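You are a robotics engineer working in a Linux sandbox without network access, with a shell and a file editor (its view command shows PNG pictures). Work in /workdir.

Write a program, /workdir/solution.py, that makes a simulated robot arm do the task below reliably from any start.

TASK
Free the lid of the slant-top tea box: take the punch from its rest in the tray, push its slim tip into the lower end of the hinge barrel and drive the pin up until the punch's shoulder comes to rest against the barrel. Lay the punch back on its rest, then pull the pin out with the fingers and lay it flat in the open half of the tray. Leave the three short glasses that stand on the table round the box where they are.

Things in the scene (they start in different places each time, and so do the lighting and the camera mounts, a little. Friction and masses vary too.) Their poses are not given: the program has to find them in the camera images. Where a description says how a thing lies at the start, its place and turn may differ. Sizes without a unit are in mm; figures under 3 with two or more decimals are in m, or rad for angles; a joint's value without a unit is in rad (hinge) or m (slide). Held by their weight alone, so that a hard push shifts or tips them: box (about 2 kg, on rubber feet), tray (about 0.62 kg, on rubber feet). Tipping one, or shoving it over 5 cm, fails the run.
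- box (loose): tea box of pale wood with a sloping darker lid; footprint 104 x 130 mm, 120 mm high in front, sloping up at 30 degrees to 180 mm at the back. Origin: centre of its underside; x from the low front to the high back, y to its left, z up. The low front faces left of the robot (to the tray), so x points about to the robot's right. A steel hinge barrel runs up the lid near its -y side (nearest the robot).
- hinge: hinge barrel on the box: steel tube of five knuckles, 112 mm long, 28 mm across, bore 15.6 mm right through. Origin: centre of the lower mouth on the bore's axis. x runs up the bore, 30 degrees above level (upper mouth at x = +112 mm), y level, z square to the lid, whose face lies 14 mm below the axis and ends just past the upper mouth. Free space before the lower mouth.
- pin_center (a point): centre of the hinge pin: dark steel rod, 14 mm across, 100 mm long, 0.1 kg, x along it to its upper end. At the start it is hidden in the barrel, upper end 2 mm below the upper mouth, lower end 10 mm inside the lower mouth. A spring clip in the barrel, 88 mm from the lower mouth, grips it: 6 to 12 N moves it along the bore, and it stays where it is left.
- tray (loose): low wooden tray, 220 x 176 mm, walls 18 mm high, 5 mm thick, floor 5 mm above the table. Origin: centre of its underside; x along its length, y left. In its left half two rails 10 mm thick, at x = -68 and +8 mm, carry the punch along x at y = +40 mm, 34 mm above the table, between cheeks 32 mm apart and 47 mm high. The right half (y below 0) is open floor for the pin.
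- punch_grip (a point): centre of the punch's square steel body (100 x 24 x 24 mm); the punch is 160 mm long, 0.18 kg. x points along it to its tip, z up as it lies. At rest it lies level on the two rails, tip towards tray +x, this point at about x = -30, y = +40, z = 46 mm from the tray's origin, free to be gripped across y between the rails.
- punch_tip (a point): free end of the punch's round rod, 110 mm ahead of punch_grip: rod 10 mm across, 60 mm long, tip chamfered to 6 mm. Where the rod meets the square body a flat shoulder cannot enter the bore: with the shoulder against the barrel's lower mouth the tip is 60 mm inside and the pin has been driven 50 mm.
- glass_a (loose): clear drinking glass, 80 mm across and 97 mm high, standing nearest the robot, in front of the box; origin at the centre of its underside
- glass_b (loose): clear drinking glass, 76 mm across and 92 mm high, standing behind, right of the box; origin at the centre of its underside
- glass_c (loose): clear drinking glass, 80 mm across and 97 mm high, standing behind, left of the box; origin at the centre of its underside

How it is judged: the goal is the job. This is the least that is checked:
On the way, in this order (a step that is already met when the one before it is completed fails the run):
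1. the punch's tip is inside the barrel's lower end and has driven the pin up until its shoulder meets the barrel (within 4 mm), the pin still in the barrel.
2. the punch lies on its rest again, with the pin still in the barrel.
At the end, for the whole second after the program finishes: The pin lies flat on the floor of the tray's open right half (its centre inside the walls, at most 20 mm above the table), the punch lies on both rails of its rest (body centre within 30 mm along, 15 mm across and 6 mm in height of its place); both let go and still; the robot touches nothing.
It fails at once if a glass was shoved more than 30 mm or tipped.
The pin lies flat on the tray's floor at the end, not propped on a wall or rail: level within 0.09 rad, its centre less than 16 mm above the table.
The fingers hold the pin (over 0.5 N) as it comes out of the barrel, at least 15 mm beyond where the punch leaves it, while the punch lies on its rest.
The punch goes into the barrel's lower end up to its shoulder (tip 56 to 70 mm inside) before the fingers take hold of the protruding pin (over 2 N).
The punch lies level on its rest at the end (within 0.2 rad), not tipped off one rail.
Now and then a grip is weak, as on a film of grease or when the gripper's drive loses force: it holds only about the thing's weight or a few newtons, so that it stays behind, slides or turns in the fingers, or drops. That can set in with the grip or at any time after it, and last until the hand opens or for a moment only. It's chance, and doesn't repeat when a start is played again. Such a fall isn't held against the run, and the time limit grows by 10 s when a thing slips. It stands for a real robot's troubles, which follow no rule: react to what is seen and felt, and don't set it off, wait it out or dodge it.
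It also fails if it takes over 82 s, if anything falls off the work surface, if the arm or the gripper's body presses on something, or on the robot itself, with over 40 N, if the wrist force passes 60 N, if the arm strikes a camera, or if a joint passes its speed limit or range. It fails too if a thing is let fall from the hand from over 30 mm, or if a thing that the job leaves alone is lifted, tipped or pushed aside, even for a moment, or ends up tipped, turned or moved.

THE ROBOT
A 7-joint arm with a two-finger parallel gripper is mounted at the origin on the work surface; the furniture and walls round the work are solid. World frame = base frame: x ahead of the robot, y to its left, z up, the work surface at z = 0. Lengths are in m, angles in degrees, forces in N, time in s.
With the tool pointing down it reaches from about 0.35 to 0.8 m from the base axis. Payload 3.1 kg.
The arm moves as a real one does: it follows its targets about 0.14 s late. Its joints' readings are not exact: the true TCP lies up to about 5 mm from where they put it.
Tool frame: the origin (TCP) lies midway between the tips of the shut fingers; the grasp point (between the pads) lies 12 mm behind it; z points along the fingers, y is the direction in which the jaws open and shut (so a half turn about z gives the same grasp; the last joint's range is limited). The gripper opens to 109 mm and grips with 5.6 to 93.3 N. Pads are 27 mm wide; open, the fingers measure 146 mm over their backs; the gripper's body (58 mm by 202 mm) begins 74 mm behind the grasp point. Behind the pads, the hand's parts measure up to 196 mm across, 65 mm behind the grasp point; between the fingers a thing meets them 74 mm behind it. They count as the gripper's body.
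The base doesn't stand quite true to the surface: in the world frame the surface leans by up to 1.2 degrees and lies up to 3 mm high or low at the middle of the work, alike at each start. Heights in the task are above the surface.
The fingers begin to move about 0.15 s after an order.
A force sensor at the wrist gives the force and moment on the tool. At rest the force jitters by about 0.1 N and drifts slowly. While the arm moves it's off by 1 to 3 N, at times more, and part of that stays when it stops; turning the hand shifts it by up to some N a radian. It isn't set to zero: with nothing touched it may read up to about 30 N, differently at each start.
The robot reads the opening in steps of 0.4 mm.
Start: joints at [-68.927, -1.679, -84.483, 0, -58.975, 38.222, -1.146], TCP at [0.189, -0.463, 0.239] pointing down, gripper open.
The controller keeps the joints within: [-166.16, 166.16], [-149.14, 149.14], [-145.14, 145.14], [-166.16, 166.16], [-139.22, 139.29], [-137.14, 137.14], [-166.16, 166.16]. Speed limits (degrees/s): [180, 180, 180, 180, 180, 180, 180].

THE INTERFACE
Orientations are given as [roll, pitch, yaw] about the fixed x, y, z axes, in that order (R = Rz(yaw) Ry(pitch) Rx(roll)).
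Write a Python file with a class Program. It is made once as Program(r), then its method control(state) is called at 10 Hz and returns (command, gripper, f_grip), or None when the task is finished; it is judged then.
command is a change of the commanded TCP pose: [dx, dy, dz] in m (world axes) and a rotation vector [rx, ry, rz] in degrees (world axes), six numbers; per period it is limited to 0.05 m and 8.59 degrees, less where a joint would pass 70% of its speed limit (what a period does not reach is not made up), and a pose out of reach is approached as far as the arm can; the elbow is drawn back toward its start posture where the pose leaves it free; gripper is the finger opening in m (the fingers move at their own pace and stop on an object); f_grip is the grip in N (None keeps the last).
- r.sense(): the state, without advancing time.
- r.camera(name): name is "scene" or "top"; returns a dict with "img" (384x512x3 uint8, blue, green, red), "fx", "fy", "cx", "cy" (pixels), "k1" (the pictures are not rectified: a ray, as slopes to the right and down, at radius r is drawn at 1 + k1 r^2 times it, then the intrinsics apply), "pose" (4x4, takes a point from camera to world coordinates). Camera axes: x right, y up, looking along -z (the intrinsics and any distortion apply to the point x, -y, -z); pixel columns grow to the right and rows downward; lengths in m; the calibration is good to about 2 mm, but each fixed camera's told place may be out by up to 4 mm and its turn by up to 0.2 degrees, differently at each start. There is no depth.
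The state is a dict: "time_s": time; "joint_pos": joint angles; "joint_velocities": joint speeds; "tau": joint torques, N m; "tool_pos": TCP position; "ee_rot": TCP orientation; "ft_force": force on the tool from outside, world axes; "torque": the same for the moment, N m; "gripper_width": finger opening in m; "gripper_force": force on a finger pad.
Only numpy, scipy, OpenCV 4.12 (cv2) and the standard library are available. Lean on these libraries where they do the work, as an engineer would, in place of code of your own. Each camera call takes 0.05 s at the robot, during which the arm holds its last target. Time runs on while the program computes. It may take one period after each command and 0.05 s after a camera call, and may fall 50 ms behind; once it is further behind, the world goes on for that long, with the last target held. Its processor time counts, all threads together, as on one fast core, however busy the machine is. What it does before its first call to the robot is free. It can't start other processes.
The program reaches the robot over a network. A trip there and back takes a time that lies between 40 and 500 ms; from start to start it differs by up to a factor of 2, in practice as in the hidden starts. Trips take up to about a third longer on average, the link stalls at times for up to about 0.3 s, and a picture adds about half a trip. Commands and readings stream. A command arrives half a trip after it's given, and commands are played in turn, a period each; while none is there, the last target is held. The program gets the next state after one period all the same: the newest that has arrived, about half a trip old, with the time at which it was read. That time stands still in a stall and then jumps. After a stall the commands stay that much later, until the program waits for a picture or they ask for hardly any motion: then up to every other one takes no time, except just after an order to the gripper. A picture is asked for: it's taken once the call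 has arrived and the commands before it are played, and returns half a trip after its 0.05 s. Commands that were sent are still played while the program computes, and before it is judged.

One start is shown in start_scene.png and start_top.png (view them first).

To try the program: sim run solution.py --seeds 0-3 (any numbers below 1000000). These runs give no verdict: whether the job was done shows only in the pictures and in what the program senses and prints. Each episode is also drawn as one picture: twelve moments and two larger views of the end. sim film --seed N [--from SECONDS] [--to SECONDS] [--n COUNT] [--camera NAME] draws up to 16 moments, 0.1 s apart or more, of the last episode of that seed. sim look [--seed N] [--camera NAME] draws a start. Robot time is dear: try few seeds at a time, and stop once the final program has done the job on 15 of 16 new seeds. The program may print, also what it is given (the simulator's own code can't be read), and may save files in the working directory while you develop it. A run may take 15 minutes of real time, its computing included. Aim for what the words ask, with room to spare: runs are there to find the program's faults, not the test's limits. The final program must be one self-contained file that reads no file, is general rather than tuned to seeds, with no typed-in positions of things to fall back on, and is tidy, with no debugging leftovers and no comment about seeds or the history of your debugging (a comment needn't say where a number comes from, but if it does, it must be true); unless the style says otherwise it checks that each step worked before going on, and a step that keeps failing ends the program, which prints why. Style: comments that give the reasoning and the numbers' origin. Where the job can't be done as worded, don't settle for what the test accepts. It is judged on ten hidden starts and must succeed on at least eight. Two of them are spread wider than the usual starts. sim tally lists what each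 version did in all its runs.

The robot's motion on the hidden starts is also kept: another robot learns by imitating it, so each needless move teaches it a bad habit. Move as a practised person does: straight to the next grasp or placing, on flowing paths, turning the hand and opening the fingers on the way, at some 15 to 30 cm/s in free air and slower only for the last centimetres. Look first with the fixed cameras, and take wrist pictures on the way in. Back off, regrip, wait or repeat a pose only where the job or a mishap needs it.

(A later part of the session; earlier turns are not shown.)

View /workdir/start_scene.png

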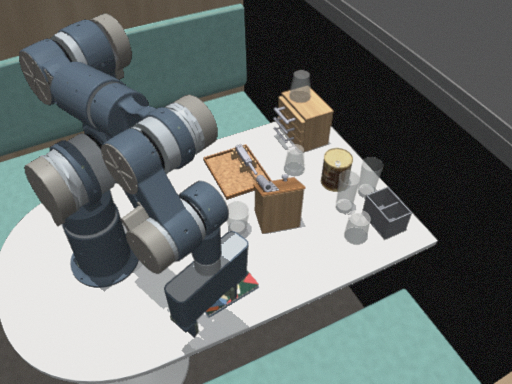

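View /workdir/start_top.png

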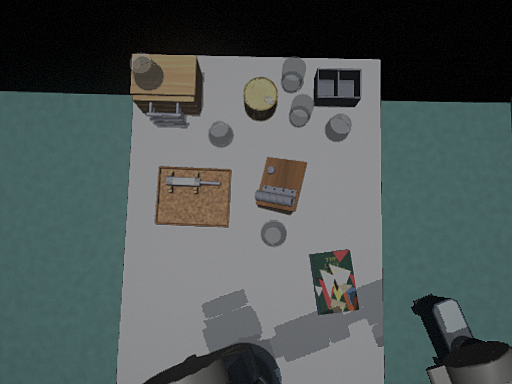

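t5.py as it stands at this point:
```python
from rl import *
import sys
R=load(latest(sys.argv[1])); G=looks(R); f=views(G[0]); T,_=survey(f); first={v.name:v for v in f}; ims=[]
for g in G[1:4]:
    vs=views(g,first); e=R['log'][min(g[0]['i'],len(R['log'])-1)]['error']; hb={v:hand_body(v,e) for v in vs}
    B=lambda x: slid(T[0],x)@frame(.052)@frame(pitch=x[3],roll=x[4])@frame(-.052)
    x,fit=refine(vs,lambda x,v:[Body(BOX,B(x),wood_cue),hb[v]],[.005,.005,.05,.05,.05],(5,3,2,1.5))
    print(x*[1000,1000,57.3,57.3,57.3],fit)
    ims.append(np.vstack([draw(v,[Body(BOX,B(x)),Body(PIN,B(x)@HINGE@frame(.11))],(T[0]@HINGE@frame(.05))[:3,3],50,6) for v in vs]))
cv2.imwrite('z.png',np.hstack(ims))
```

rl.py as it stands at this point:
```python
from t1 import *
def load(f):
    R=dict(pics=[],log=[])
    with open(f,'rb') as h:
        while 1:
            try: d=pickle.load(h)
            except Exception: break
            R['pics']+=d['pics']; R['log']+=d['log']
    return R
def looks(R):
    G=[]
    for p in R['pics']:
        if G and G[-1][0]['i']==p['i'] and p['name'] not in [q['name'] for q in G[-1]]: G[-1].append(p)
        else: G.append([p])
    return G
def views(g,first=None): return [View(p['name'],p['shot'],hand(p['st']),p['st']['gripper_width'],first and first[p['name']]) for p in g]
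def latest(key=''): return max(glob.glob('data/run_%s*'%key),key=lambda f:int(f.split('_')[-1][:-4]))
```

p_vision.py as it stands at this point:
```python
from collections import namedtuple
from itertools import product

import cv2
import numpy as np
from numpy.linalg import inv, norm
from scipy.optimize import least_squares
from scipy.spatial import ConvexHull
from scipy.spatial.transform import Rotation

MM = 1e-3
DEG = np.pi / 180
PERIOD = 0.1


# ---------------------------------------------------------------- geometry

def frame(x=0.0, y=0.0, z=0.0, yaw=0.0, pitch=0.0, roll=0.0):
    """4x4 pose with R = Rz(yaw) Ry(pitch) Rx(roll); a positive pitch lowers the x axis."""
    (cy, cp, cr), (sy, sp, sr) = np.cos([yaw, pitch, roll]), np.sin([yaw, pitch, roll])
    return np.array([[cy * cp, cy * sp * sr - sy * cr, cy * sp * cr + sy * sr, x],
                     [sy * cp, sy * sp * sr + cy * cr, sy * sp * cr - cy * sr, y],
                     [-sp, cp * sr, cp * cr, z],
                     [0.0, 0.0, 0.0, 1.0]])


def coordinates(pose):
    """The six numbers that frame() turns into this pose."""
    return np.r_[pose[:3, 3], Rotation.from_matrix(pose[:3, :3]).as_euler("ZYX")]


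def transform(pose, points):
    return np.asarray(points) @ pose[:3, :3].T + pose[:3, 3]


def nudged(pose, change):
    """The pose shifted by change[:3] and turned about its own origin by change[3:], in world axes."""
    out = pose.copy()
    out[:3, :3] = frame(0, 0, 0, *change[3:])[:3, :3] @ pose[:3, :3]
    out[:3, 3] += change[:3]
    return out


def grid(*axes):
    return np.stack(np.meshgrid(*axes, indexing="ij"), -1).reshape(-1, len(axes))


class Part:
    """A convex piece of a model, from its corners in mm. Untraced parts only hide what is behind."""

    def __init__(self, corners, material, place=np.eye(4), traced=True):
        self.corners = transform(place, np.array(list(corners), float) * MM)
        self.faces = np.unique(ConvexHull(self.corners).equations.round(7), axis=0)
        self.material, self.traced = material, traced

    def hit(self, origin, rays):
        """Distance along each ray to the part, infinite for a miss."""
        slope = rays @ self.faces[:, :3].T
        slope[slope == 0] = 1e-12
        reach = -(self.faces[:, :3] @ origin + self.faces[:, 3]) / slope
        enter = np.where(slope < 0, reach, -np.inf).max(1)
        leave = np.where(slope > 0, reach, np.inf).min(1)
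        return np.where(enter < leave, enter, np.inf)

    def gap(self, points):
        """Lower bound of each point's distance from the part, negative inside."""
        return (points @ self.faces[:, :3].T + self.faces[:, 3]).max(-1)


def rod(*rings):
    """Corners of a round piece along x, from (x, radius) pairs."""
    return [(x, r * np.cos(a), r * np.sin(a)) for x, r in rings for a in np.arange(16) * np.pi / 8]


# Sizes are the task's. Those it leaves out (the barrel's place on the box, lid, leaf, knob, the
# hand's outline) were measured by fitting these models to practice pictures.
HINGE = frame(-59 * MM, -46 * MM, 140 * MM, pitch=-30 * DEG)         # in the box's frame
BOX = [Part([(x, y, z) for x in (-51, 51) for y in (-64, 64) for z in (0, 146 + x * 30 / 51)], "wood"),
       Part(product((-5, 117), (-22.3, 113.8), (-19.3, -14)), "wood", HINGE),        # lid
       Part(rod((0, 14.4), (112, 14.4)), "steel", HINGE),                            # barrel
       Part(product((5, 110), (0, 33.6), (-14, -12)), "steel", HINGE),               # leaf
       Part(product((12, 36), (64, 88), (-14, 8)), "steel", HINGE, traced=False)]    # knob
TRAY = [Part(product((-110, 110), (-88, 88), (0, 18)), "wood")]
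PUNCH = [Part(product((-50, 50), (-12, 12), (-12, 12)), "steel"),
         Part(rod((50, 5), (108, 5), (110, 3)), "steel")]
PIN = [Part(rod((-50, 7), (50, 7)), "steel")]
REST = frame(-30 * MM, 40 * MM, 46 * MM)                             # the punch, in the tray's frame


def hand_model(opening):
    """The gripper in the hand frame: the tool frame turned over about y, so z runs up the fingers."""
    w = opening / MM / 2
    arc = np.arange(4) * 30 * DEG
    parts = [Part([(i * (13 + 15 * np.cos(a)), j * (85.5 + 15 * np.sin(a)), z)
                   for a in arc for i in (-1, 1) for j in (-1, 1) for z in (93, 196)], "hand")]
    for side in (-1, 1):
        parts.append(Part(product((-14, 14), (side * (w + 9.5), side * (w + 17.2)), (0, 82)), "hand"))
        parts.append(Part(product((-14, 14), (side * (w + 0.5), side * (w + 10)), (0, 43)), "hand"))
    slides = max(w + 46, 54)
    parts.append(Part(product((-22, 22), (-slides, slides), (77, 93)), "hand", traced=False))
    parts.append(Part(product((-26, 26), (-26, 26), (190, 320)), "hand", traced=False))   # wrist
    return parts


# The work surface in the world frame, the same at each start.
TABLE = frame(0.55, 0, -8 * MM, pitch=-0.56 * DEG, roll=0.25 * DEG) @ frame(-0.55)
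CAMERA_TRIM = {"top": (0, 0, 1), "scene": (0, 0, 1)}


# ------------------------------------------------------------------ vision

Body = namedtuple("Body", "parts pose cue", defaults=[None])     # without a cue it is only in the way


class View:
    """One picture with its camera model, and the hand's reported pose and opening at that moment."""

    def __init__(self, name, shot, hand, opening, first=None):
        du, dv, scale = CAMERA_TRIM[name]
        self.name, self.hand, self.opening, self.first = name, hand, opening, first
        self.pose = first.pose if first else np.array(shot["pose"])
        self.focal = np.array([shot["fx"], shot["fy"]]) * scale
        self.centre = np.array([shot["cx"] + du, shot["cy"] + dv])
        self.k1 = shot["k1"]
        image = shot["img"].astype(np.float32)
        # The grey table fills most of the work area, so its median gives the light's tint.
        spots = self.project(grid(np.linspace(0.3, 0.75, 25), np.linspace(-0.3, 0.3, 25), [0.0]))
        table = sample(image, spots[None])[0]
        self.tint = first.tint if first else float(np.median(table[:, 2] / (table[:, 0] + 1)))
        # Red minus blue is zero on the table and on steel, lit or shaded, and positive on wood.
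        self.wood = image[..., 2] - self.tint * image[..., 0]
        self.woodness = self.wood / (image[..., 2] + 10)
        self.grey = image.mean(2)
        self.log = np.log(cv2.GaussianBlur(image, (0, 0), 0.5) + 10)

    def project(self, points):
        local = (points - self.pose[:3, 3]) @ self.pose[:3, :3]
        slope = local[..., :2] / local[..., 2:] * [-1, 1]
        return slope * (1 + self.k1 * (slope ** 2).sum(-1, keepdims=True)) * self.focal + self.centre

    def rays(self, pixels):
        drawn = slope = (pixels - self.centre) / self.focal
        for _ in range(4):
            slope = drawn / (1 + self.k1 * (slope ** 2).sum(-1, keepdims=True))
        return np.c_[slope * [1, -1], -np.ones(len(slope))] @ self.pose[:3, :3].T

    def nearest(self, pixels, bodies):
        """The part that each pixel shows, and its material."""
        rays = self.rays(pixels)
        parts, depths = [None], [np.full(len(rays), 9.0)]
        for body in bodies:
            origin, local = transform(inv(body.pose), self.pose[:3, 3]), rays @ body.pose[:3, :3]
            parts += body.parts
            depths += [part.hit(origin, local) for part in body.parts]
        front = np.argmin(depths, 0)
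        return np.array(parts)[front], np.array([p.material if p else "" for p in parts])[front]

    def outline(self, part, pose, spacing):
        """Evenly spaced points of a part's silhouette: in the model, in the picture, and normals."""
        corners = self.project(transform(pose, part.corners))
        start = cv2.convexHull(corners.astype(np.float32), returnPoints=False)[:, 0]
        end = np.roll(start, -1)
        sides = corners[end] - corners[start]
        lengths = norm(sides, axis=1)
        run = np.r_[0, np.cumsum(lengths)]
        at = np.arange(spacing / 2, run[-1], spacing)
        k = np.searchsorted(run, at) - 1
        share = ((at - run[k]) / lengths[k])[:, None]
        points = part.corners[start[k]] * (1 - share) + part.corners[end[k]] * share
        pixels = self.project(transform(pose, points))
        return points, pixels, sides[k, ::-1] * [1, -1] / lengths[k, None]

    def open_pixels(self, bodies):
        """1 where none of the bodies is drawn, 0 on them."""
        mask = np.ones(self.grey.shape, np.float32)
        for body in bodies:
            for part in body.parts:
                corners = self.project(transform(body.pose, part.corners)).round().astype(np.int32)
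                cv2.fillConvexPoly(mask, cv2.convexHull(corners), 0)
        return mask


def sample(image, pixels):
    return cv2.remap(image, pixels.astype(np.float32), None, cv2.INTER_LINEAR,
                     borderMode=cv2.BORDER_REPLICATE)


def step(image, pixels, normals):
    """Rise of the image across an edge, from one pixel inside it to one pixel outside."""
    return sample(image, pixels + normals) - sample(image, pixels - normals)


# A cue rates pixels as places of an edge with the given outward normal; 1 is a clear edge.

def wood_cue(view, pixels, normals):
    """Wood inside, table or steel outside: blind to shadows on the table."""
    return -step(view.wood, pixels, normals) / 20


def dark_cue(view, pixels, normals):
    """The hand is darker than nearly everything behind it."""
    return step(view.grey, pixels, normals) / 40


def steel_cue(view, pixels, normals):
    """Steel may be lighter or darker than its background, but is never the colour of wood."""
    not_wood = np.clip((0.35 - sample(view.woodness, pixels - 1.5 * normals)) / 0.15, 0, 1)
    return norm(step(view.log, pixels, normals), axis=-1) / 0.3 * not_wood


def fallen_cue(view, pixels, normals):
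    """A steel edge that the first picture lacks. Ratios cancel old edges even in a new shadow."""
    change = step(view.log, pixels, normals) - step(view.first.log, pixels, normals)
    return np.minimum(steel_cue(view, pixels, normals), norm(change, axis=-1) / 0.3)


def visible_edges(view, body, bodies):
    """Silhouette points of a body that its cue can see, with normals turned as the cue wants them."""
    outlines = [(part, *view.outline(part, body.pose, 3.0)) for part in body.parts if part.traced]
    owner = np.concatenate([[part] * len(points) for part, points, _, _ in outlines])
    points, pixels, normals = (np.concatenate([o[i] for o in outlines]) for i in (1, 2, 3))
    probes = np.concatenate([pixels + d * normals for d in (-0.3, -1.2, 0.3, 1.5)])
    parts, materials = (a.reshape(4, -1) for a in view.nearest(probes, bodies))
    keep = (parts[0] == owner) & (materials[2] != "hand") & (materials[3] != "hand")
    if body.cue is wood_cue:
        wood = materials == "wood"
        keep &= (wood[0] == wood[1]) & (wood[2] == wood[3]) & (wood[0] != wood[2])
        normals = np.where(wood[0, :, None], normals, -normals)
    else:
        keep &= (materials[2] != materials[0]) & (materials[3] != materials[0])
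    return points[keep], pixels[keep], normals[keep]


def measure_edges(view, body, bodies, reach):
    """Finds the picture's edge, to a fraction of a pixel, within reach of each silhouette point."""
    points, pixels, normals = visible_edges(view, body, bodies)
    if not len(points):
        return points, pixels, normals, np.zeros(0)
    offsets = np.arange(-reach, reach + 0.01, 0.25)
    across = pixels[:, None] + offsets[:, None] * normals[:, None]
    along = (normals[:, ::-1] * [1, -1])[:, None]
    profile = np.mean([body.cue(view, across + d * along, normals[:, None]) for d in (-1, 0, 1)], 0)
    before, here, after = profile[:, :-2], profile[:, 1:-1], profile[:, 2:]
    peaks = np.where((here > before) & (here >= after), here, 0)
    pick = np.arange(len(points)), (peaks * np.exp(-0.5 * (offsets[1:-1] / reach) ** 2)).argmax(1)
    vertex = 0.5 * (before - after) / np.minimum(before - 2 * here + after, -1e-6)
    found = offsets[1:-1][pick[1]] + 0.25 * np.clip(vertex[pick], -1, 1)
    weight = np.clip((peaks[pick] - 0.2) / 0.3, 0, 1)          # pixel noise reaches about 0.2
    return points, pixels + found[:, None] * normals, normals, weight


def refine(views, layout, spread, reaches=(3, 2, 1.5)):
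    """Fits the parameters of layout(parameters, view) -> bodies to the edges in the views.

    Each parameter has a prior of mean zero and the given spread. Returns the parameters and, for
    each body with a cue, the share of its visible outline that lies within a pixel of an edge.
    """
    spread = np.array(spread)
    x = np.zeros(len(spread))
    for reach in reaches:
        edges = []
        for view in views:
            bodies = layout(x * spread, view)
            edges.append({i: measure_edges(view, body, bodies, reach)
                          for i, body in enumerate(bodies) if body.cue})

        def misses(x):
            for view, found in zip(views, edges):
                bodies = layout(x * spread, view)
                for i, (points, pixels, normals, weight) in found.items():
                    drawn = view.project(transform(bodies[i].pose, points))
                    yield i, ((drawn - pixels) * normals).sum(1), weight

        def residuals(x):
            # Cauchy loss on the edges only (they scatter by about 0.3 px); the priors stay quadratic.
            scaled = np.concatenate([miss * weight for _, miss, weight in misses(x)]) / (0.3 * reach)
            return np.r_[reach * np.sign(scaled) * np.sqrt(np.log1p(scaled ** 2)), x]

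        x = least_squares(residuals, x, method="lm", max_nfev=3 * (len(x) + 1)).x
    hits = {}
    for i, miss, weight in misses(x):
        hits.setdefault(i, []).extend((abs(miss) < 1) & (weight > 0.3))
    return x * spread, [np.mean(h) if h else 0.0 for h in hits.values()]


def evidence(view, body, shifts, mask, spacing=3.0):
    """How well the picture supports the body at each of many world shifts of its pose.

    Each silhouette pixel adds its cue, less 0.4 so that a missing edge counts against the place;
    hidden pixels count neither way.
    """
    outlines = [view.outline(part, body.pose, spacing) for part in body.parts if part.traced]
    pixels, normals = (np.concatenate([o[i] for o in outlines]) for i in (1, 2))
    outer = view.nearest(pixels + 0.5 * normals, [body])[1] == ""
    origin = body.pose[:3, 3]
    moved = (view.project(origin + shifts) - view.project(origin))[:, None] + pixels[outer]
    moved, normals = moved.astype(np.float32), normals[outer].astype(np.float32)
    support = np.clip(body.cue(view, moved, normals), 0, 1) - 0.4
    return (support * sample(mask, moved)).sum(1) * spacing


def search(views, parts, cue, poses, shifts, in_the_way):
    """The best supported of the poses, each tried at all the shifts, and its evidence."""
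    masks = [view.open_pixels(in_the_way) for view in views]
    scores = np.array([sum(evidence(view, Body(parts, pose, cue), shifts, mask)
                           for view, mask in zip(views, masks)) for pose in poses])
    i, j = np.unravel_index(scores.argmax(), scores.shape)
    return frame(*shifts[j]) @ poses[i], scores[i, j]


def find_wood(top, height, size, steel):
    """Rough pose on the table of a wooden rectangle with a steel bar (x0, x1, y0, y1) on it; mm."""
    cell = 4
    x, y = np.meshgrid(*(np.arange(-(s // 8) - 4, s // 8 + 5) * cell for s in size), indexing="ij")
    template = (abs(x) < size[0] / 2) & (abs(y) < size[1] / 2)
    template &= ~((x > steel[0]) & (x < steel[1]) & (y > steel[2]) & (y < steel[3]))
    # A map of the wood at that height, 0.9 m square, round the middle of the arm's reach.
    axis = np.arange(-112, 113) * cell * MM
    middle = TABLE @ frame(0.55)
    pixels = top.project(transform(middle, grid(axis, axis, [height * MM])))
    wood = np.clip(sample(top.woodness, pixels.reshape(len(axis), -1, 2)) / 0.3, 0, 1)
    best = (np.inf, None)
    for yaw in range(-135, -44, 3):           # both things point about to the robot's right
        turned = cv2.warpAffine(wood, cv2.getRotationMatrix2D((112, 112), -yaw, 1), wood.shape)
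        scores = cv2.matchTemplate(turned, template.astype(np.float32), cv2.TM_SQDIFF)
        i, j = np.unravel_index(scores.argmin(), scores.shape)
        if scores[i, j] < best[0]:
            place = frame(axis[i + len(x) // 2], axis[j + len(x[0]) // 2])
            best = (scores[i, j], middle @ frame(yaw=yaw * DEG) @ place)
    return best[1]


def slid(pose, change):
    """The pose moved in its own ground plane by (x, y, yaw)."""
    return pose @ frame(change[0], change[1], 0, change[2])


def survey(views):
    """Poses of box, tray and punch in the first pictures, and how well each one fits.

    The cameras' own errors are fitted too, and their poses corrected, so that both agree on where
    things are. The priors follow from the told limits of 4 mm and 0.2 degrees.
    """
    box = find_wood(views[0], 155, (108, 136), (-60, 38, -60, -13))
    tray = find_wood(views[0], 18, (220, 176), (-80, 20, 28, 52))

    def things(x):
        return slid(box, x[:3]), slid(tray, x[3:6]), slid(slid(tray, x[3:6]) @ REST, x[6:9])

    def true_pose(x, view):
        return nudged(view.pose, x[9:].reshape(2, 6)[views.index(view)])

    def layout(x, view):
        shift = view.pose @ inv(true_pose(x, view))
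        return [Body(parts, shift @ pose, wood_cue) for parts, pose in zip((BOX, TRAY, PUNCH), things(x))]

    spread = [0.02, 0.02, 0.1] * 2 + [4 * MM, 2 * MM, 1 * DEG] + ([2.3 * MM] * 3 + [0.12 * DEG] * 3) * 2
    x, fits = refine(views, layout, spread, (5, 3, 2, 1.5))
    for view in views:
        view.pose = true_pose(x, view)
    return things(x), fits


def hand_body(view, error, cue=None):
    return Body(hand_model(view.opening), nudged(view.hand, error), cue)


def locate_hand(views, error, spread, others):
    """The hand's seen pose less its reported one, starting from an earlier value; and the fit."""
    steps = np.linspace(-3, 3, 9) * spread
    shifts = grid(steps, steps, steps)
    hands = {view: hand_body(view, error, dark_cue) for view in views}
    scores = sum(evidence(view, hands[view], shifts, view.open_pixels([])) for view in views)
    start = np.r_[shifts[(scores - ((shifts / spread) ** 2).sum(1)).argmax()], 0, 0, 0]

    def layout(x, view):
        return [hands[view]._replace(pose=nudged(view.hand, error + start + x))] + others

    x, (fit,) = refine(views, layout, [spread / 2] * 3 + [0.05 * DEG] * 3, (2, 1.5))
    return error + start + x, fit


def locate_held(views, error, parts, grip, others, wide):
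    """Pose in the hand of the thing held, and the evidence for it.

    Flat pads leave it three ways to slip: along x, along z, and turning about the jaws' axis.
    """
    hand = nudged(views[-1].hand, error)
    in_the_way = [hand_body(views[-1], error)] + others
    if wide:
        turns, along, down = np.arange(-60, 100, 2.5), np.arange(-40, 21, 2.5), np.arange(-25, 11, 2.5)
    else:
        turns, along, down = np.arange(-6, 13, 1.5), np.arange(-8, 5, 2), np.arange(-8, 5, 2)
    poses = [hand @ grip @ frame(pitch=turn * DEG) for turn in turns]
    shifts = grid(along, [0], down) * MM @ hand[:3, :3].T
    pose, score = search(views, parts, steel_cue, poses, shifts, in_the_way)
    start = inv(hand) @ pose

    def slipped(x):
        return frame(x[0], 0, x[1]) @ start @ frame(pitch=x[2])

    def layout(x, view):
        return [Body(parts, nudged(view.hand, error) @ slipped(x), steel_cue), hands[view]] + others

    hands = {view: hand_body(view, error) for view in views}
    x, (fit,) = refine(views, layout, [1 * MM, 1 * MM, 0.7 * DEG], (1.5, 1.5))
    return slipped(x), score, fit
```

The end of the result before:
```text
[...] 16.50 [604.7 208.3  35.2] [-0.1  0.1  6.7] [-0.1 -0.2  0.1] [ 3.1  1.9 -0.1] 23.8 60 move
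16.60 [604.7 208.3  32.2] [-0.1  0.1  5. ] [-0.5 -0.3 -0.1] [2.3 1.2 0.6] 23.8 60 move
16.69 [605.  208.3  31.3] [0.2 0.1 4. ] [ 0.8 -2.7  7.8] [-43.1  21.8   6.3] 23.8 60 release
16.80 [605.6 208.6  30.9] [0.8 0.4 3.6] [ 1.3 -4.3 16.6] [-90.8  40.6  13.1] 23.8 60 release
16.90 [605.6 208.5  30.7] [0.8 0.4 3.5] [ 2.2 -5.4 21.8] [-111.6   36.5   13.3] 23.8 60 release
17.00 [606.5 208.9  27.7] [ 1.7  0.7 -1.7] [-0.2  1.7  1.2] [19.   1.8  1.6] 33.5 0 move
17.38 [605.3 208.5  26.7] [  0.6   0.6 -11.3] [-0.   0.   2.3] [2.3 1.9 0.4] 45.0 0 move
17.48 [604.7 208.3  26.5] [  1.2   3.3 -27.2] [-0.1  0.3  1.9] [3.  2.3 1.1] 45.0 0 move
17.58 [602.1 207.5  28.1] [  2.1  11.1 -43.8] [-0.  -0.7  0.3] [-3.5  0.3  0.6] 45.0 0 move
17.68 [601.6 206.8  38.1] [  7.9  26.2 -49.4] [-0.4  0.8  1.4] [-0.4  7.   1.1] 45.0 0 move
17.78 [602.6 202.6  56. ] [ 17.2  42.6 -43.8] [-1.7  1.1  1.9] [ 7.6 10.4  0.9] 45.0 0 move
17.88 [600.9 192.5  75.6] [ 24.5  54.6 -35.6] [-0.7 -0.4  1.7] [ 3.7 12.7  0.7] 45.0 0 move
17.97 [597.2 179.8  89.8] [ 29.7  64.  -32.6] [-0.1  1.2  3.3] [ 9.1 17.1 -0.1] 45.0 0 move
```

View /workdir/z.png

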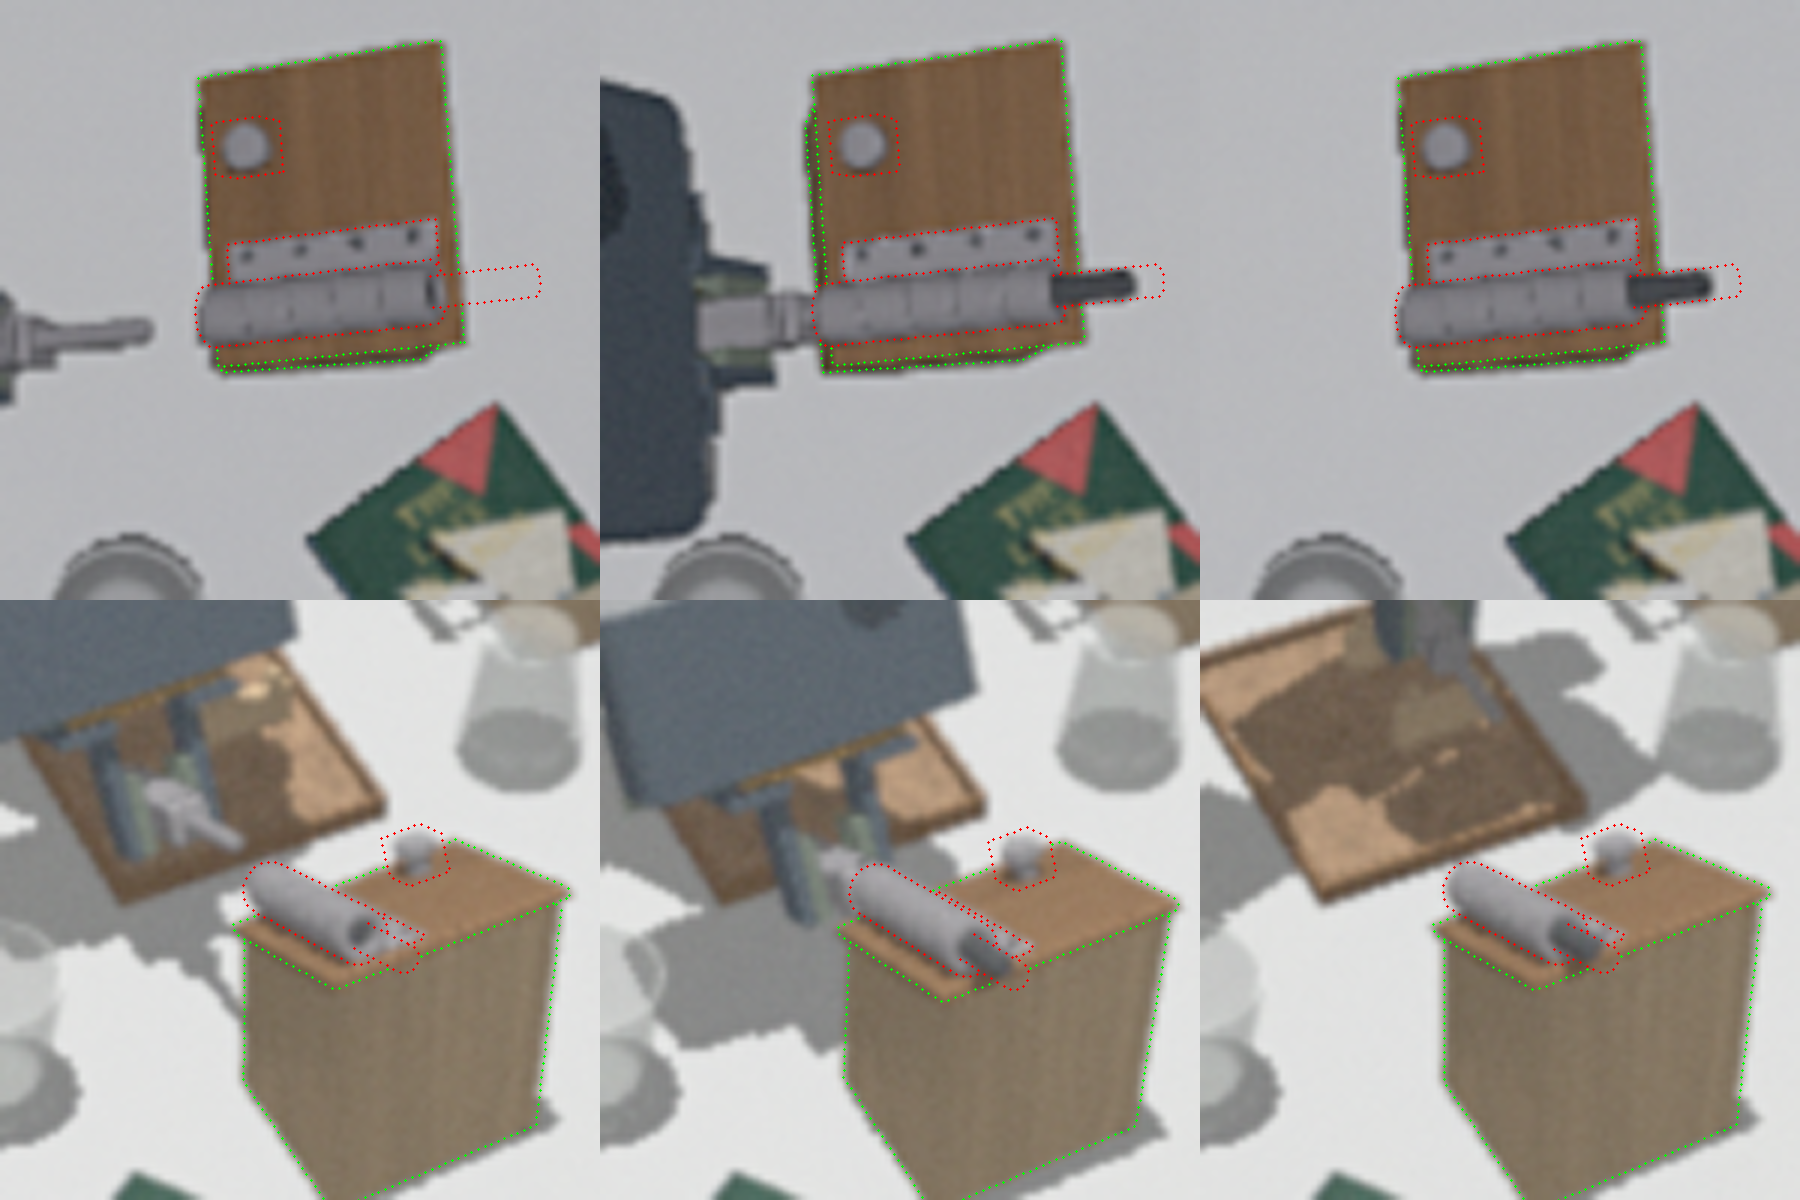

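```bash
cd /workdir; sim run dev.py --seeds 4-6 > r.log; awk '/^seed|key|err|peaks|floor|Error|Dropped/{print;next} NR%2==0' r.log; for k in $(grep key r.log | awk '{print $2}'); do python3 t5.py $k; cp z.png z_$k.png; done
```

```text
seed 4: ran (31.14 s, 0.47 s of it while the program computed)
  peaks (forces smoothed over 0.04 s; joint_speed as a share of its limit): {'wrist_N': 37.63, 'joint_speed': 0.29}
    key 0.37237
    err [-2.7  7.2 -6.5 -0.4  0.5 -0. ] 0.7254901960784313 [-3.6  3.9 20.6  0.5 -0.5 -1.2]
    7.66 [-19.1  -4.8  21.7] [-0.4 -0.8  1.4] 60
    7.85 [-18.6  -4.5  20.6] [-0.5 -0.5  1.3] 60
    8.06 [-16.5  -3.2  13.1] [-0.3 -0.5  1. ] 60
    8.25 [-12.9  -1.5   3.6] [-0.1 -0.5  1.3] 60
    8.45 [-9.2 -0.6 -1. ] [-0.3 -1.4  0.6] 60
    8.66 [-4.3  0.5  0.1] [ 0.  -0.5  1. ] 60
    8.86 [ 0.8  0.1 -0.2] [-0.1 -0.9  0.6] 60
    9.06 [ 5.7  0.1 -0.3] [-0.2 -1.   1.2] 60
    9.25 [10.5  0.  -0.3] [-0.2 -0.5  0.7] 60
    9.46 [15.6  0.2 -0.3] [-3.1 -0.9  1.1] 60
    9.66 [22.9  0.2 -0.3] [-3.3 -0.5  1.1] 60
    9.86 [29.9  0.1 -0.3] [-3.1 -1.   1.2] 60
    10.06 [36.8  0.  -0.3] [-3.6 -1.2  0.7] 60
    10.26 [43.6  0.  -0.3] [-3.7 -0.9  1. ] 60
    10.44 [49.8  0.  -0.3] [-3.6 -1.1  1. ] 60
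    10.65 [55.   0.  -0.2] [-3.2 -1.1  0.6] 60
    10.86 [57.   0.  -0.3] [-3.6 -0.9  1.2] 60
    11.05 [58.1 -0.  -0.4] [-3.6 -1.1  1.6] 60
    11.25 [59.3 -0.  -0.3] [-3.6 -0.9  1.3] 60
    11.45 [60.5 -0.  -0.3] [-3.8 -0.9  1.5] 60
    11.65 [61.   0.  -0.4] [-4.7 -1.1  1.1] 60
    11.85 [61.2  0.1 -0.4] [-5.1 -1.3  1.7] 60
    12.05 [61.4  0.1 -0.4] [-5.1 -1.3  1.6] 60
    21.02 [-0.5  0.8 -0.4] [ 0.1  0.9 -0.5] 60
    21.22 [-0.4  0.8 -0.5] [-1.2  1.4  1.3] 60
    21.43 [ 3.1  0.8 -0.6] [-4.   1.7  0.6] 60
    21.62 [11.5  0.6 -0.5] [-3.7  3.5 -1.5] 60
    21.82 [18.9  0.4 -0.4] [-4.3  3.6 -2.3] 60
    22.02 [26.5  0.3 -0.4] [-4.9  4.4 -1.7] 60
    22.23 [35.3 -0.  -0.3] [-0.2  5.1 -2.8] 60
    22.42 [42.1 -0.3 -0.5] [-1.9  3.8 -2.5] 60
    22.62 [50.1 -1.2 -0.5] [ 0.3  0.9 -0.5] 60
    22.82 [57.2 -1.5 -0.6] [-0.4 -0.7 -1.1] 60
    23.02 [62.3 -0.6 -0.4] [-0.7 -0.4 -0.6] 60
    floor [-0.2  0.3  1. ] [-2.4 -0.9 12.5]
seed 5: ran (32.27 s, 0.45 s of it while the program computed)
  peaks (forces smoothed over 0.04 s; joint_speed as a share of its limit): {'wrist_N': 36.88, 'joint_speed': 0.31}
  printed:
    key 0.34577
    err [ 1.1  8.4 -7.5 -0.5  0.5 -0.1] 0.8053691275167785 [-2.3  0.8 21.7  0.8 -0.4 -0.2]
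    7.85 [-20.3  -1.2  22.1] [-0.  -0.6  0.2] 60
    8.05 [-20.1  -0.9  20. ] [-0.7  0.1  1.3] 60
    8.25 [-16.4  -1.4   9.3] [-0.7 -0.6  0.7] 60
    8.45 [-13.3  -0.2   3.5] [-0.7 -0.1  1. ] 60
    8.65 [-8.9  0.3 -0.1] [-0.5 -0.2  0.5] 60
    8.85 [-3.9  0.4  0. ] [ 0.3 -0.4  0.6] 60
    9.05 [ 1.1  0.1 -0.2] [ 0.  -0.7  0.7] 60
    9.24 [ 5.8  0.1 -0.3] [ 0.3 -0.8  1. ] 60
    9.45 [10.6  0.1 -0.4] [-2.9 -1.6  0.4] 60
    9.65 [16.3  0.2 -0.3] [-2.5 -0.2  0.9] 60
    9.86 [23.8  0.1 -0.3] [-2.9 -0.5  0.8] 60
    10.05 [30.5  0.1 -0.3] [-2.8 -0.7  1.1] 60
    10.25 [37.4  0.  -0.3] [-2.8 -0.6  0.3] 60
    10.45 [44.3  0.  -0.3] [-3.4 -1.   1.1] 60
    10.65 [50.9  0.  -0.3] [-3.4 -0.8  0.8] 60
    10.85 [55.3  0.2 -0.1] [-2.8 -0.5  1.7] 60
    11.05 [56.9  0.2 -0.1] [-3.5 -0.5  3.2] 60
    11.25 [58.1  0.2 -0.2] [-3.9 -0.7  3.8] 60
    11.45 [59.4  0.2 -0.1] [-4.  -0.8  4. ] 60
    11.66 [60.6  0.2 -0.1] [-3.7 -0.7  4.1] 60
    11.85 [60.9  0.2 -0.2] [-5.2 -1.2  4. ] 60
    12.05 [60.9  0.2 -0.2] [-5.5 -1.2  4.1] 60
    21.32 [-0.5  1.  -0.3] [-0.   1.7 -0.6] 60
    21.53 [-0.5  0.9 -0.3] [-0.   1.9 -0.2] 60
    21.73 [-0.1  0.9 -0.7] [-3.3  1.9  1.8] 60
    21.93 [ 6.   0.8 -0.6] [-3.   2.7  0.6] 60
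    22.11 [13.5  0.6 -0.5] [-4.3  3.9 -1.2] 60
    22.33 [22.1  0.3 -0.5] [-4.   4.4 -1.4] 60
    22.52 [29.2  0.1 -0.6] [-3.2  4.7 -1.5] 60
    22.73 [38.1 -0.5 -0.9] [-0.5  4.7 -1. ] 60
    22.93 [44.7 -0.5 -0.7] [-1.5  4.  -1.8] 60
    23.12 [52.3 -2.7 -0.9] [-0.2 -1.1 -0.8] 60
    23.32 [58.6 -2.  -0.8] [-1.1 -0.2 -1.3] 60
    floor [-0.2  0.1 -0.4] [-1.7 -1.7 11.7]
seed 6: ran (32.72 s, 0.47 s of it while the program computed)
  peaks (forces smoothed over 0.04 s; joint_speed as a share of its limit): {'wrist_N': 35.71, 'joint_speed': 0.26}
    key 0.35444
    err [ 3.2  6.3 -6.1 -0.2  0.4 -0.2] 0.7919463087248322 [-4.6 -1.7 20.5  0.5 -0.2 -0.5]
    8.32 [-20.5   1.3  21. ] [-0.2  0.   0.6] 60
    8.52 [-19.9   0.8  20.1] [-0.8  0.2  1.1] 60
    8.72 [-17.6  -0.3  13.2] [-0.3  0.   0.8] 60
    8.93 [-13.5  -0.4   4.4] [-0.4 -0.3  0.5] 60
    9.12 [-9.1 -0.2  0.1] [-0.5  0.1  0.5] 60
    9.31 [-5.2  0.8  0. ] [-0.3  0.6  0.7] 60
    9.53 [ 0.3  0.2 -0.2] [-0.6 -0.1  0.3] 60
    9.72 [ 5.1  0.1 -0.3] [-0.6  0.   0. ] 60
    9.93 [10.3  0.1 -0.3] [-0.6 -0.5  0.8] 60
    10.12 [14.5  0.4 -0.4] [-4.2  0.2  1. ] 60
    10.32 [21.9  0.2 -0.3] [-4.4 -0.3  0.2] 60
    10.48 [27.5  0.1 -0.3] [-4.9 -0.   0.9] 60
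    10.72 [35.5  0.  -0.2] [-3.8  0.   0.2] 60
    10.92 [41.  -0.1 -0.4] [-4.2 -0.2  1.1] 60
    11.12 [48.2  0.  -0.3] [-3.9 -0.1  0.9] 60
    11.32 [53.7 -0.  -0.3] [-4.2 -0.1  0.6] 60
    11.53 [56.5  0.  -0.3] [-4.2  0.1  1.1] 60
    11.72 [57.7  0.  -0.4] [-4.2  0.3  1.2] 60
    11.92 [58.9  0.  -0.4] [-4.   0.3  1.2] 60
    12.11 [60.1  0.  -0.4] [-4.2 -0.1  1. ] 60
    12.22 [60.8  0.  -0.3] [-4.2 -0.   1.1] 60
    12.53 [61.3  0.  -0.4] [-5.3 -0.2  1.2] 60
    12.71 [61.5  0.1 -0.4] [-5.2 -0.2  1.2] 60
    22.39 [-0.5  0.6 -0.4] [0.7 0.6 0.2] 60
    22.59 [-0.4  0.6 -0.6] [-1.2  1.1  1.5] 60
    22.78 [ 2.5  0.6 -0.7] [-3.6  2.3  1.4] 60
    22.99 [10.6  0.4 -0.7] [-4.1  2.4  0.9] 60
    23.18 [18.1  0.4 -0.7] [-3.8  2.4 -1.1] 60
    23.38 [25.4  0.3 -0.6] [-4.2  2.8 -1.2] 60
    23.58 [33.5  0.2 -0.4] [-3.6  3.3 -1.3] 60
    23.77 [41.6 -0.3 -0.5] [-1.1  2.7 -2. ] 60
    23.98 [49.2 -0.8 -0.5] [-0.8  2.8 -1.4] 60
    24.18 [56.4 -2.1 -0.7] [-0.3 -0.2 -1.2] 60
    24.39 [62.2 -1.  -0.4] [-0.   0.3 -0.9] 60
    floor [-0.2  0.4  1.5] [-1.9 -1.4 10.5]
seed 4 drawn, picture: /workdir/pics/film_24_4.png
seed 5 drawn, picture: /workdir/pics/film_24_5.png
seed 6 drawn, picture: /workdir/pics/film_24_6.png
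[ 0.01  0.08  0.   -0.02  0.05] [np.float64(1.0)]
[ 0.05 -0.02  0.02  0.18  0.03] [np.float64(0.9806451612903225)]
[-0.05  0.09  0.05  0.04  0.07] [np.float64(0.9806451612903225)]
[-0.36  0.29 -0.05  0.16  0.15] [np.float64(1.0)]
[-0.41  0.17  0.03  0.26  0.14] [np.float64(0.9741935483870968)]
[-0.2   0.23  0.07  0.15  0.14] [np.float64(0.974025974025974)]
[-0.09 -0.14  0.02  0.04 -0.09] [np.float64(1.0)]
[ 0.01 -0.3   0.02  0.22 -0.1 ] [np.float64(0.98125)]
[-0.09 -0.11  0.    0.03 -0.06] [np.float64(0.98125)]
```

```bash
cd /workdir; cat > cal4.py <<'E'
from rl import *
import p_vision as pv, sys
from scipy.sparse import lil_matrix
from scipy.optimize._numdiff import approx_derivative
E0=np.array([.0005,.0068,-.0064,0,0,0])
S=[];seen=set()
def add(first,others):
    told={v.name:v.pose.copy() for v in first}; T,_=survey(first); F={v.name:v for v in first}; obs=[]
    e=E0
    things=[Body(BOX,T[0],wood_cue),Body(TRAY,T[1],wood_cue)]
    for v in first:
        for i in(0,1): obs.append((v,i,*measure_edges(v,things[i],things+[Body(PUNCH,T[2])],1.5)))
    es,fit=locate_hand(first,E0,.005,[])
    for v in first: hb=hand_body(v,es,dark_cue); obs.append((v,2,*measure_edges(v,hb,[hb],1.5)))
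    out=[es[:3]*1000,fit]
    for n,(g,use) in enumerate(others):
        vs=[v for v in g(F) if v.name in use]
        e1,fit=locate_hand(vs,e,.004 if n==0 else .002,[Body(BOX,T[0])])
        if n==0: e=e1; out+= [e[:3]*1000,fit]
        for v in vs: hb=hand_body(v,e1,dark_cue); obs.append((v,3,*measure_edges(v,hb,[hb,Body(BOX,T[0])],1.5)))
    print(*out)
    c=[coordinates(inv(TABLE)@t)[[0,1,3]] for t in T[:2]]
    S.append(dict(obs=obs,told=told,x=np.r_[c[0],c[1],np.zeros(12)]))
for f in sorted(glob.glob('data/run_*')):
    G=looks(load(f))
    add(views(G[0]),[(lambda F,g=G[k]:views(g,F),use) for k,use in((1,'top scene'),(2,'top scene'),(3,'scene'),(5,'scene'),(6,'scene')) if k<len(G)]); seen.add(f[9:14])
for f in sorted(glob.glob('data/exp2*')):
    L,P=pickle.load(open(f,'rb')); seen.add(f[10:15])
    add(mk(P[0]),[(lambda F,p=P[k]:mk(p,(F['top'],F['scene'])),use) for k,use in((4,'top scene'),(5,'top scene'),(6,'top scene'),(7,'scene'),(8,'top scene'))])
for f in sorted(glob.glob('data/cap_*')):
    if f[9:14] not in seen: add(mk(pickle.load(open(f,'rb'))),[])
NG=14
def proj(v,P,T,tr):
    l=(P-T[:3,3])@T[:3,:3]; s=l[:,:2]/l[:,2:]*[-1,1]
    return s*(1+(v.k1+tr[3])*(s**2).sum(1,keepdims=True))*v.focal*(1+tr[2])+v.centre+tr[:2]*1000
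def res(z,split=False):
    tab=frame(.55,0,z[8],0,z[9],z[10])@frame(-.55); out=[]
    for n,s in enumerate(S):
        x=z[NG+18*n:NG+18*n+18]; r=[]; C={k:nudged(s['told'][k],x[6+6*j:12+6*j]) for j,k in enumerate(('top','scene'))}
        for v,i,P,q,nr,w in s['obs']:
            T=slid(tab,x[3*i:3*i+3]) if i<2 else frame(*z[11:14])@v.hand if i==2 else v.hand
            r.append(((proj(v,transform(T,P),C[v.name],z[:4] if v.name=='top' else z[4:8])-q)*nr).sum(1)*w/(.3 if i<2 else .5))
        r.append(x[6:]/np.tile([.0023]*3+[.002]*3,2)*1.5); out.append(np.concatenate(r))
    out.append(z[:NG]/np.r_[[.003,.003,.01,.01]*2,1,1,1,.005,.005,.005])
    return out if split else np.concatenate(out)
z=np.r_[np.zeros(NG),np.concatenate([s['x'] for s in S])]
L=[len(r) for r in res(z,1)]; sp=lil_matrix((sum(L),len(z))); sp[:,:NG]=1; c=np.r_[0,np.cumsum(L)]
for n in range(len(S)): sp[c[n]:c[n+1],NG+18*n:NG+18*n+18]=1
for it in range(10):
    r=res(z); J=approx_derivative(res,z,method='2-point',abs_step=1e-6,sparsity=sp).toarray(); w=1/(1+(r/(30 if it<2 else 2))**2)
    for n in range(len(S)): w[c[n+1]-12:c[n+1]]=1
    w[-NG:]=1; z=z-np.linalg.solve(J.T@(J*w[:,None]),J.T@(w*r))
print('med',np.median(abs(r))*.3); print('top',z[:4]*1000,'scene',z[4:8]*1000,'table',z[8]*1000,z[9:11]/DEG,'start',z[11:14]*1000)
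X=z[NG:].reshape(-1,18)[:,6:]*np.tile([1000]*3+[57.3]*3,2); print(X); print(X.mean(0),X.std(0))
R=res(z,1)
for s,r in list(zip(S,R))[:6]:
    k=0;o=[]
    for v,i,P,q,nr,w in s['obs']:
        rr=r[k:k+len(P)]*(.3 if i<2 else .5); k+=len(P); o.append('%s%d:%.2f'%(v.name[0],i,np.median(abs(rr[w>.5]))))
    print(*o)
E
time python3 cal4.py
```

```text
[-0.61  6.68 -3.33] 0.75 [  2.97   9.74 -17.94] 0.8133333333333334
[ 1.63  3.76 -3.73] 0.7230769230769231 [ 3.1   6.25 -5.93] 0.7919463087248322
[-3.58  5.18 -4.14] 0.7651515151515151 [-2.52  7.73 -6.21] 0.6466666666666666
[-4.29  6.04 -4.32] 0.7669172932330827 [-2.78  7.05 -6.16] 0.7189542483660131
[-1.33  7.21 -3.91] 0.6992481203007519 [ 1.71  8.55 -5.8 ] 0.8133333333333334
[-1.47  3.78 -4.51] 0.7407407407407407 [ 2.06  2.8  -6.37] 0.7843137254901961
[ 0.99  7.76 -5.41] 0.6691729323308271
[ 0.95  5.05 -4.82] 0.7421875
[-2.39  7.77 -5.22] 0.6788321167883211
[-3.32  5.8  -3.19] 0.7196969696969697
[-3.09  4.07 -2.82] 0.6417910447761194
[-1.34  7.48 -4.99] 0.7424242424242424
[-1.3   5.29 -4.03] 0.7669172932330827
[-1.71  6.21 -3.52] 0.696969696969697
med 0.11848220764919346
top [-0.61  1.57 -3.87  3.93] scene [-0.99 -0.64 -8.43 20.62] table -2.205238434694034 [-0.66  0.07] start [-0.81  0.21  1.53]
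[[-0.6   0.26  1.44  0.12  0.03  0.05 -2.08 -0.63  2.08 -0.02 -0.08  0.06]
 [-2.28  1.16 -2.91 -0.12  0.02  0.07 -1.13  2.1  -0.48  0.06 -0.06 -0.08]
 [-0.95  2.31 -0.45 -0.17  0.03  0.12  0.95  0.24  2.52  0.09 -0.02  0.07]
 [ 0.97 -0.47  2.07  0.15 -0.06  0.01  2.87  1.96 -0.36 -0.03 -0.09 -0.01]
 [-3.33 -0.53 -3.48  0.11  0.1   0.04  3.46 -1.53  1.9   0.09  0.03 -0.09]
 [-2.77 -0.26 -1.56  0.19  0.11  0.04  3.96  2.66 -2.65  0.29 -0.12 -0.13]
 [-3.38  0.34  1.98 -0.05  0.08  0.01  1.03 -1.15  0.94 -0.05 -0.06 -0.1 ]
 [-1.16  1.68 -2.07 -0.07 -0.07  0.01 -1.42  0.27  1.15  0.06  0.06  0.04]
 [-0.53 -1.53  0.82 -0.09 -0.01 -0.04  1.73  0.03 -0.25  0.03 -0.02 -0.06]
 [ 0.44  0.85  0.97 -0.06 -0.16  0.05  2.02 -0.27  0.3   0.03 -0.2   0.1 ]
 [ 0.49  0.04 -1.39 -0.09 -0.06  0.01  0.73  1.55  1.6   0.11 -0.05 -0.04]
 [-0.22 -0.47  0.57 -0.03 -0.02 -0.06 -0.23 -0.06  3.96  0.04 -0.    0.05]
 [-1.02  0.24 -2.07 -0.06  0.03 -0.08  0.92  0.51 -1.76  0.07  0.04 -0.11]
 [-0.78  0.71 -1.16 -0.04  0.    0.01  0.54 -0.4   0.67  0.01 -0.08 -0.01]]
[-1.08  0.31 -0.52 -0.01  0.    0.02  0.95  0.38  0.69  0.06 -0.05 -0.02] [1.34 0.95 1.76 0.11 0.07 0.05 1.72 1.21 1.67 0.08 0.07 0.07]
t0:0.20 t1:0.16 s0:0.18 s1:0.15 t2:0.20 s2:0.31 t3:0.27 s3:0.33 t3:0.26 s3:0.49 s3:0.35 s3:0.64 s3:0.38
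t0:0.18 t1:0.14 s0:0.14 s1:0.28 t2:0.16 s2:0.26 t3:0.27 s3:0.22 t3:0.24 s3:0.23 s3:0.25 s3:0.24 s3:0.21
t0:0.16 t1:0.13 s0:0.17 s1:0.13 t2:0.20 s2:0.28 t3:0.29 s3:0.16 t3:0.26 s3:0.24 s3:0.22 s3:0.29 s3:0.25
t0:0.10 t1:0.14 s0:0.10 s1:0.16 t2:0.19 s2:0.27 t3:0.22 s3:0.26 t3:0.35 s3:0.25 s3:0.20 s3:0.22 s3:0.26
t0:0.13 t1:0.13 s0:0.19 s1:0.16 t2:0.22 s2:0.33 t3:0.21 s3:0.26 t3:0.25 s3:0.22 t3:0.20 s3:0.35 s3:0.30 t3:0.25 s3:0.25
t0:0.09 t1:0.07 s0:0.19 s1:0.11 t2:0.20 s2:0.42 t3:0.18 s3:0.23 t3:0.18 s3:0.27 t3:0.20 s3:0.28 s3:0.29 t3:0.28 s3:0.23

real	0m22.553s
user	0m25.637s
sys	0m1.099s
```

```bash
cd /workdir; python3 - <<'E'
s=open('p_vision.py').read()
s=s.replace('''def visible_edges(view, body, bodies):''','''def visible_edges(view, body, bodies, spacing=3.0):''').replace("view.outline(part, body.pose, 3.0))","view.outline(part, body.pose, spacing))")
a=s.index("    outlines = [view.outline(part, body.pose, spacing) for part in body.parts if part.traced]\n    pixels"); b=s.index("    support = np.clip")
s=s[:a]+'''    _, pixels, normals = visible_edges(view, body, [body], spacing)
    origin = body.pose[:3, 3]
    moved = (view.project(origin + shifts) - view.project(origin))[:, None] + pixels
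    moved, normals = moved.astype(np.float32), normals.astype(np.float32)
'''+s[b:]
s=s.replace('''    parts = [Part([(i * (13 + 15 * np.cos(a)), j * (85.5 + 15 * np.sin(a)), z)
                   for a in arc for i in (-1, 1) for j in (-1, 1) for z in (93, 196)], "hand")]
''','''    section = [(i * (13 + 15 * np.cos(a)), j * (85.5 + 15 * np.sin(a)))
               for a in arc for i in (-1, 1) for j in (-1, 1)]
    parts = [Part([(x, y, z) for x, y in section for z in (93, 196)], "hand"),
             Part([(x, y, z) for x, y in section for z in (195, 196.1)], "hand", traced=False)]   # pale back
''')
s=s.replace('''    steps = np.linspace(-3, 3, 9) * spread
    shifts = grid(steps, steps, steps)
''','''    spread = np.array([spread, spread, 1 * MM])         # heights come from the table, so vary less
    shifts = grid(np.linspace(-3, 3, 11), np.linspace(-3, 3, 11), [-2, 0, 2]) * spread
''').replace("[spread / 2] * 3 + [0.05 * DEG] * 3","[*spread / 2] + [0.05 * DEG] * 3")
open('p_vision.py','w').write(s)
c=open('cal4.py').read()
c=c.replace("NG=14\n","""NG=14
TOUCH=[[.5205,-.2601,-.0024],[.3502,.2002,-.0024]]
for f in sorted(glob.glob('data/run_*')):
    L=[l for l in load(f)['log'] if l['where']=='release' and l['opening']==.03]
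    if L: TOUCH.append(L[0]['tool_pos']-[0,0,.0058])
TOUCH=np.array(TOUCH); print(TOUCH*1000)
""").replace("out.append(z[:NG]/np.r_[[.003,.003,.01,.01]*2,1,1,1,.005,.005,.005])","out.append(np.r_[z[:NG]/np.r_[[.003,.003,.01,.02]*2,1,1,1,.005,.005,.005],transform(inv(tab),TOUCH)[:,2]/.0004])").replace("w[-NG:]=1","w[c[-2]:]=1").replace("R=res(z,1)","R=res(z,1); print(R[-1][NG:]*.4)")
open('cal4.py','w').write(c)
E
python3 cal4.py
```

```text
[-1.14  6.23 -6.05] 0.7619047619047619 [ 0.81  7.88 -6.4 ] 0.8938053097345132
[ 1.58  3.79 -5.7 ] 0.7375 [ 3.18  5.99 -6.61] 0.8828828828828829
[-3.79  5.4  -5.3 ] 0.7682926829268293 [-2.45  7.21 -6.45] 0.6880733944954128
[-4.44  6.11 -5.9 ] 0.788235294117647 [-2.83  6.85 -6.37] 0.7672413793103449
[-1.25  7.33 -5.82] 0.6941176470588235 [ 1.85  8.76 -6.25] 0.911504424778761
[-1.74  3.43 -6.38] 0.7647058823529411 [ 1.89  2.46 -6.45] 0.8157894736842105
[ 0.67  8.09 -6.09] 0.6506024096385542
[ 0.69  4.87 -6.27] 0.75
[-2.46  8.06 -4.42] 0.7471264367816092
[-3.39  5.53 -6.08] 0.7619047619047619
[-2.85  3.98 -5.56] 0.6987951807228916
[-1.43  7.27 -7.66] 0.7654320987654321
[-1.54  4.86 -6.21] 0.7710843373493976
[-1.86  5.95 -5.75] 0.7142857142857143
[[ 520.5  -260.1    -2.4 ]
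 [ 350.2   200.2    -2.4 ]
 [ 413.64  190.67   -2.17]
 [ 526.95  224.03   -0.39]
 [ 527.7   173.02   -0.63]
 [ 492.02  178.33   -1.13]]
med 0.1288612890898943
top [-0.62  1.21 -4.67  1.22] scene [-0.89 -0.28 -8.41 14.17] table -1.4319714844939944 [-0.61  0.15] start [-1.51  0.18  2.06]
[[ 0.05  0.68  1.73  0.06  0.03  0.03 -1.44 -0.15  1.34 -0.08  0.    0.06]
 [-1.84  1.28 -2.2  -0.14  0.    0.07 -1.54  1.17 -0.46  0.03 -0.04 -0.07]
 [-0.2   2.34 -0.04 -0.18  0.03  0.12  0.58 -0.66  2.27  0.07 -0.    0.08]
 [ 1.63 -0.25  2.41  0.11 -0.07  0.01  2.05  0.47 -0.79 -0.06 -0.09  0.02]
 [-2.71  0.05 -2.16  0.07  0.09  0.02  3.11 -1.58  0.44  0.06  0.04 -0.08]
 [-2.13  0.32 -1.27  0.16  0.11  0.02  3.97  2.62 -2.85  0.25 -0.08 -0.14]
 [-2.66  0.01  1.94 -0.05  0.08  0.03  0.59 -2.76 -0.01 -0.03 -0.07 -0.07]
 [-0.72  1.77 -1.94 -0.07 -0.07  0.01 -1.58 -0.43  0.81  0.07  0.07  0.05]
 [-0.28 -1.5   0.44 -0.09 -0.02 -0.03  1.19 -1.2  -1.26  0.05 -0.03 -0.03]
 [ 0.97  1.18  1.79 -0.06 -0.16  0.05  2.13 -0.42  0.87  0.03 -0.17  0.08]
 [ 0.49 -0.21 -1.2  -0.11 -0.06  0.01  0.69  0.77  1.15  0.11 -0.01 -0.03]
 [ 0.39 -0.4   0.73 -0.04 -0.01 -0.06 -0.59 -0.96  3.4   0.05  0.    0.06]
 [-0.48  0.29 -2.07 -0.06  0.02 -0.07  0.48  0.21 -1.91  0.06  0.05 -0.11]
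 [-0.4   0.84 -0.98 -0.03  0.01  0.02  0.48 -0.7   0.75  0.02 -0.05 -0.01]]
[-0.56  0.46 -0.2  -0.03 -0.    0.02  0.72 -0.26  0.27  0.04 -0.03 -0.01] [1.28 0.95 1.64 0.09 0.07 0.05 1.63 1.25 1.59 0.08 0.06 0.07]
[0.03 0.65 0.23 0.71 0.59 0.46]
t0:0.19 t1:0.16 s0:0.17 s1:0.17 t2:0.20 s2:0.41 t3:0.29 s3:0.22 t3:0.31 s3:0.20 s3:0.33 s3:0.32 s3:0.33
t0:0.18 t1:0.14 s0:0.13 s1:0.31 t2:0.24 s2:0.42 t3:0.24 s3:0.20 t3:0.24 s3:0.16 s3:0.29 s3:0.21 s3:0.26
t0:0.16 t1:0.14 s0:0.18 s1:0.14 t2:0.23 s2:0.25 t3:0.27 s3:0.18 t3:0.29 s3:0.19 s3:0.35 s3:0.20 s3:0.31
t0:0.10 t1:0.14 s0:0.11 s1:0.15 t2:0.19 s2:0.36 t3:0.21 s3:0.26 t3:0.34 s3:0.27 s3:0.21 s3:0.28 s3:0.29
t0:0.12 t1:0.14 s0:0.19 s1:0.13 t2:0.27 s2:0.31 t3:0.18 s3:0.26 t3:0.29 s3:0.22 t3:0.19 s3:0.28 s3:0.32 t3:0.25 s3:0.27
t0:0.09 t1:0.07 s0:0.19 s1:0.11 t2:0.27 s2:0.50 t3:0.21 s3:0.22 t3:0.22 s3:0.26 t3:0.28 s3:0.28 s3:0.31 t3:0.23 s3:0.19
```

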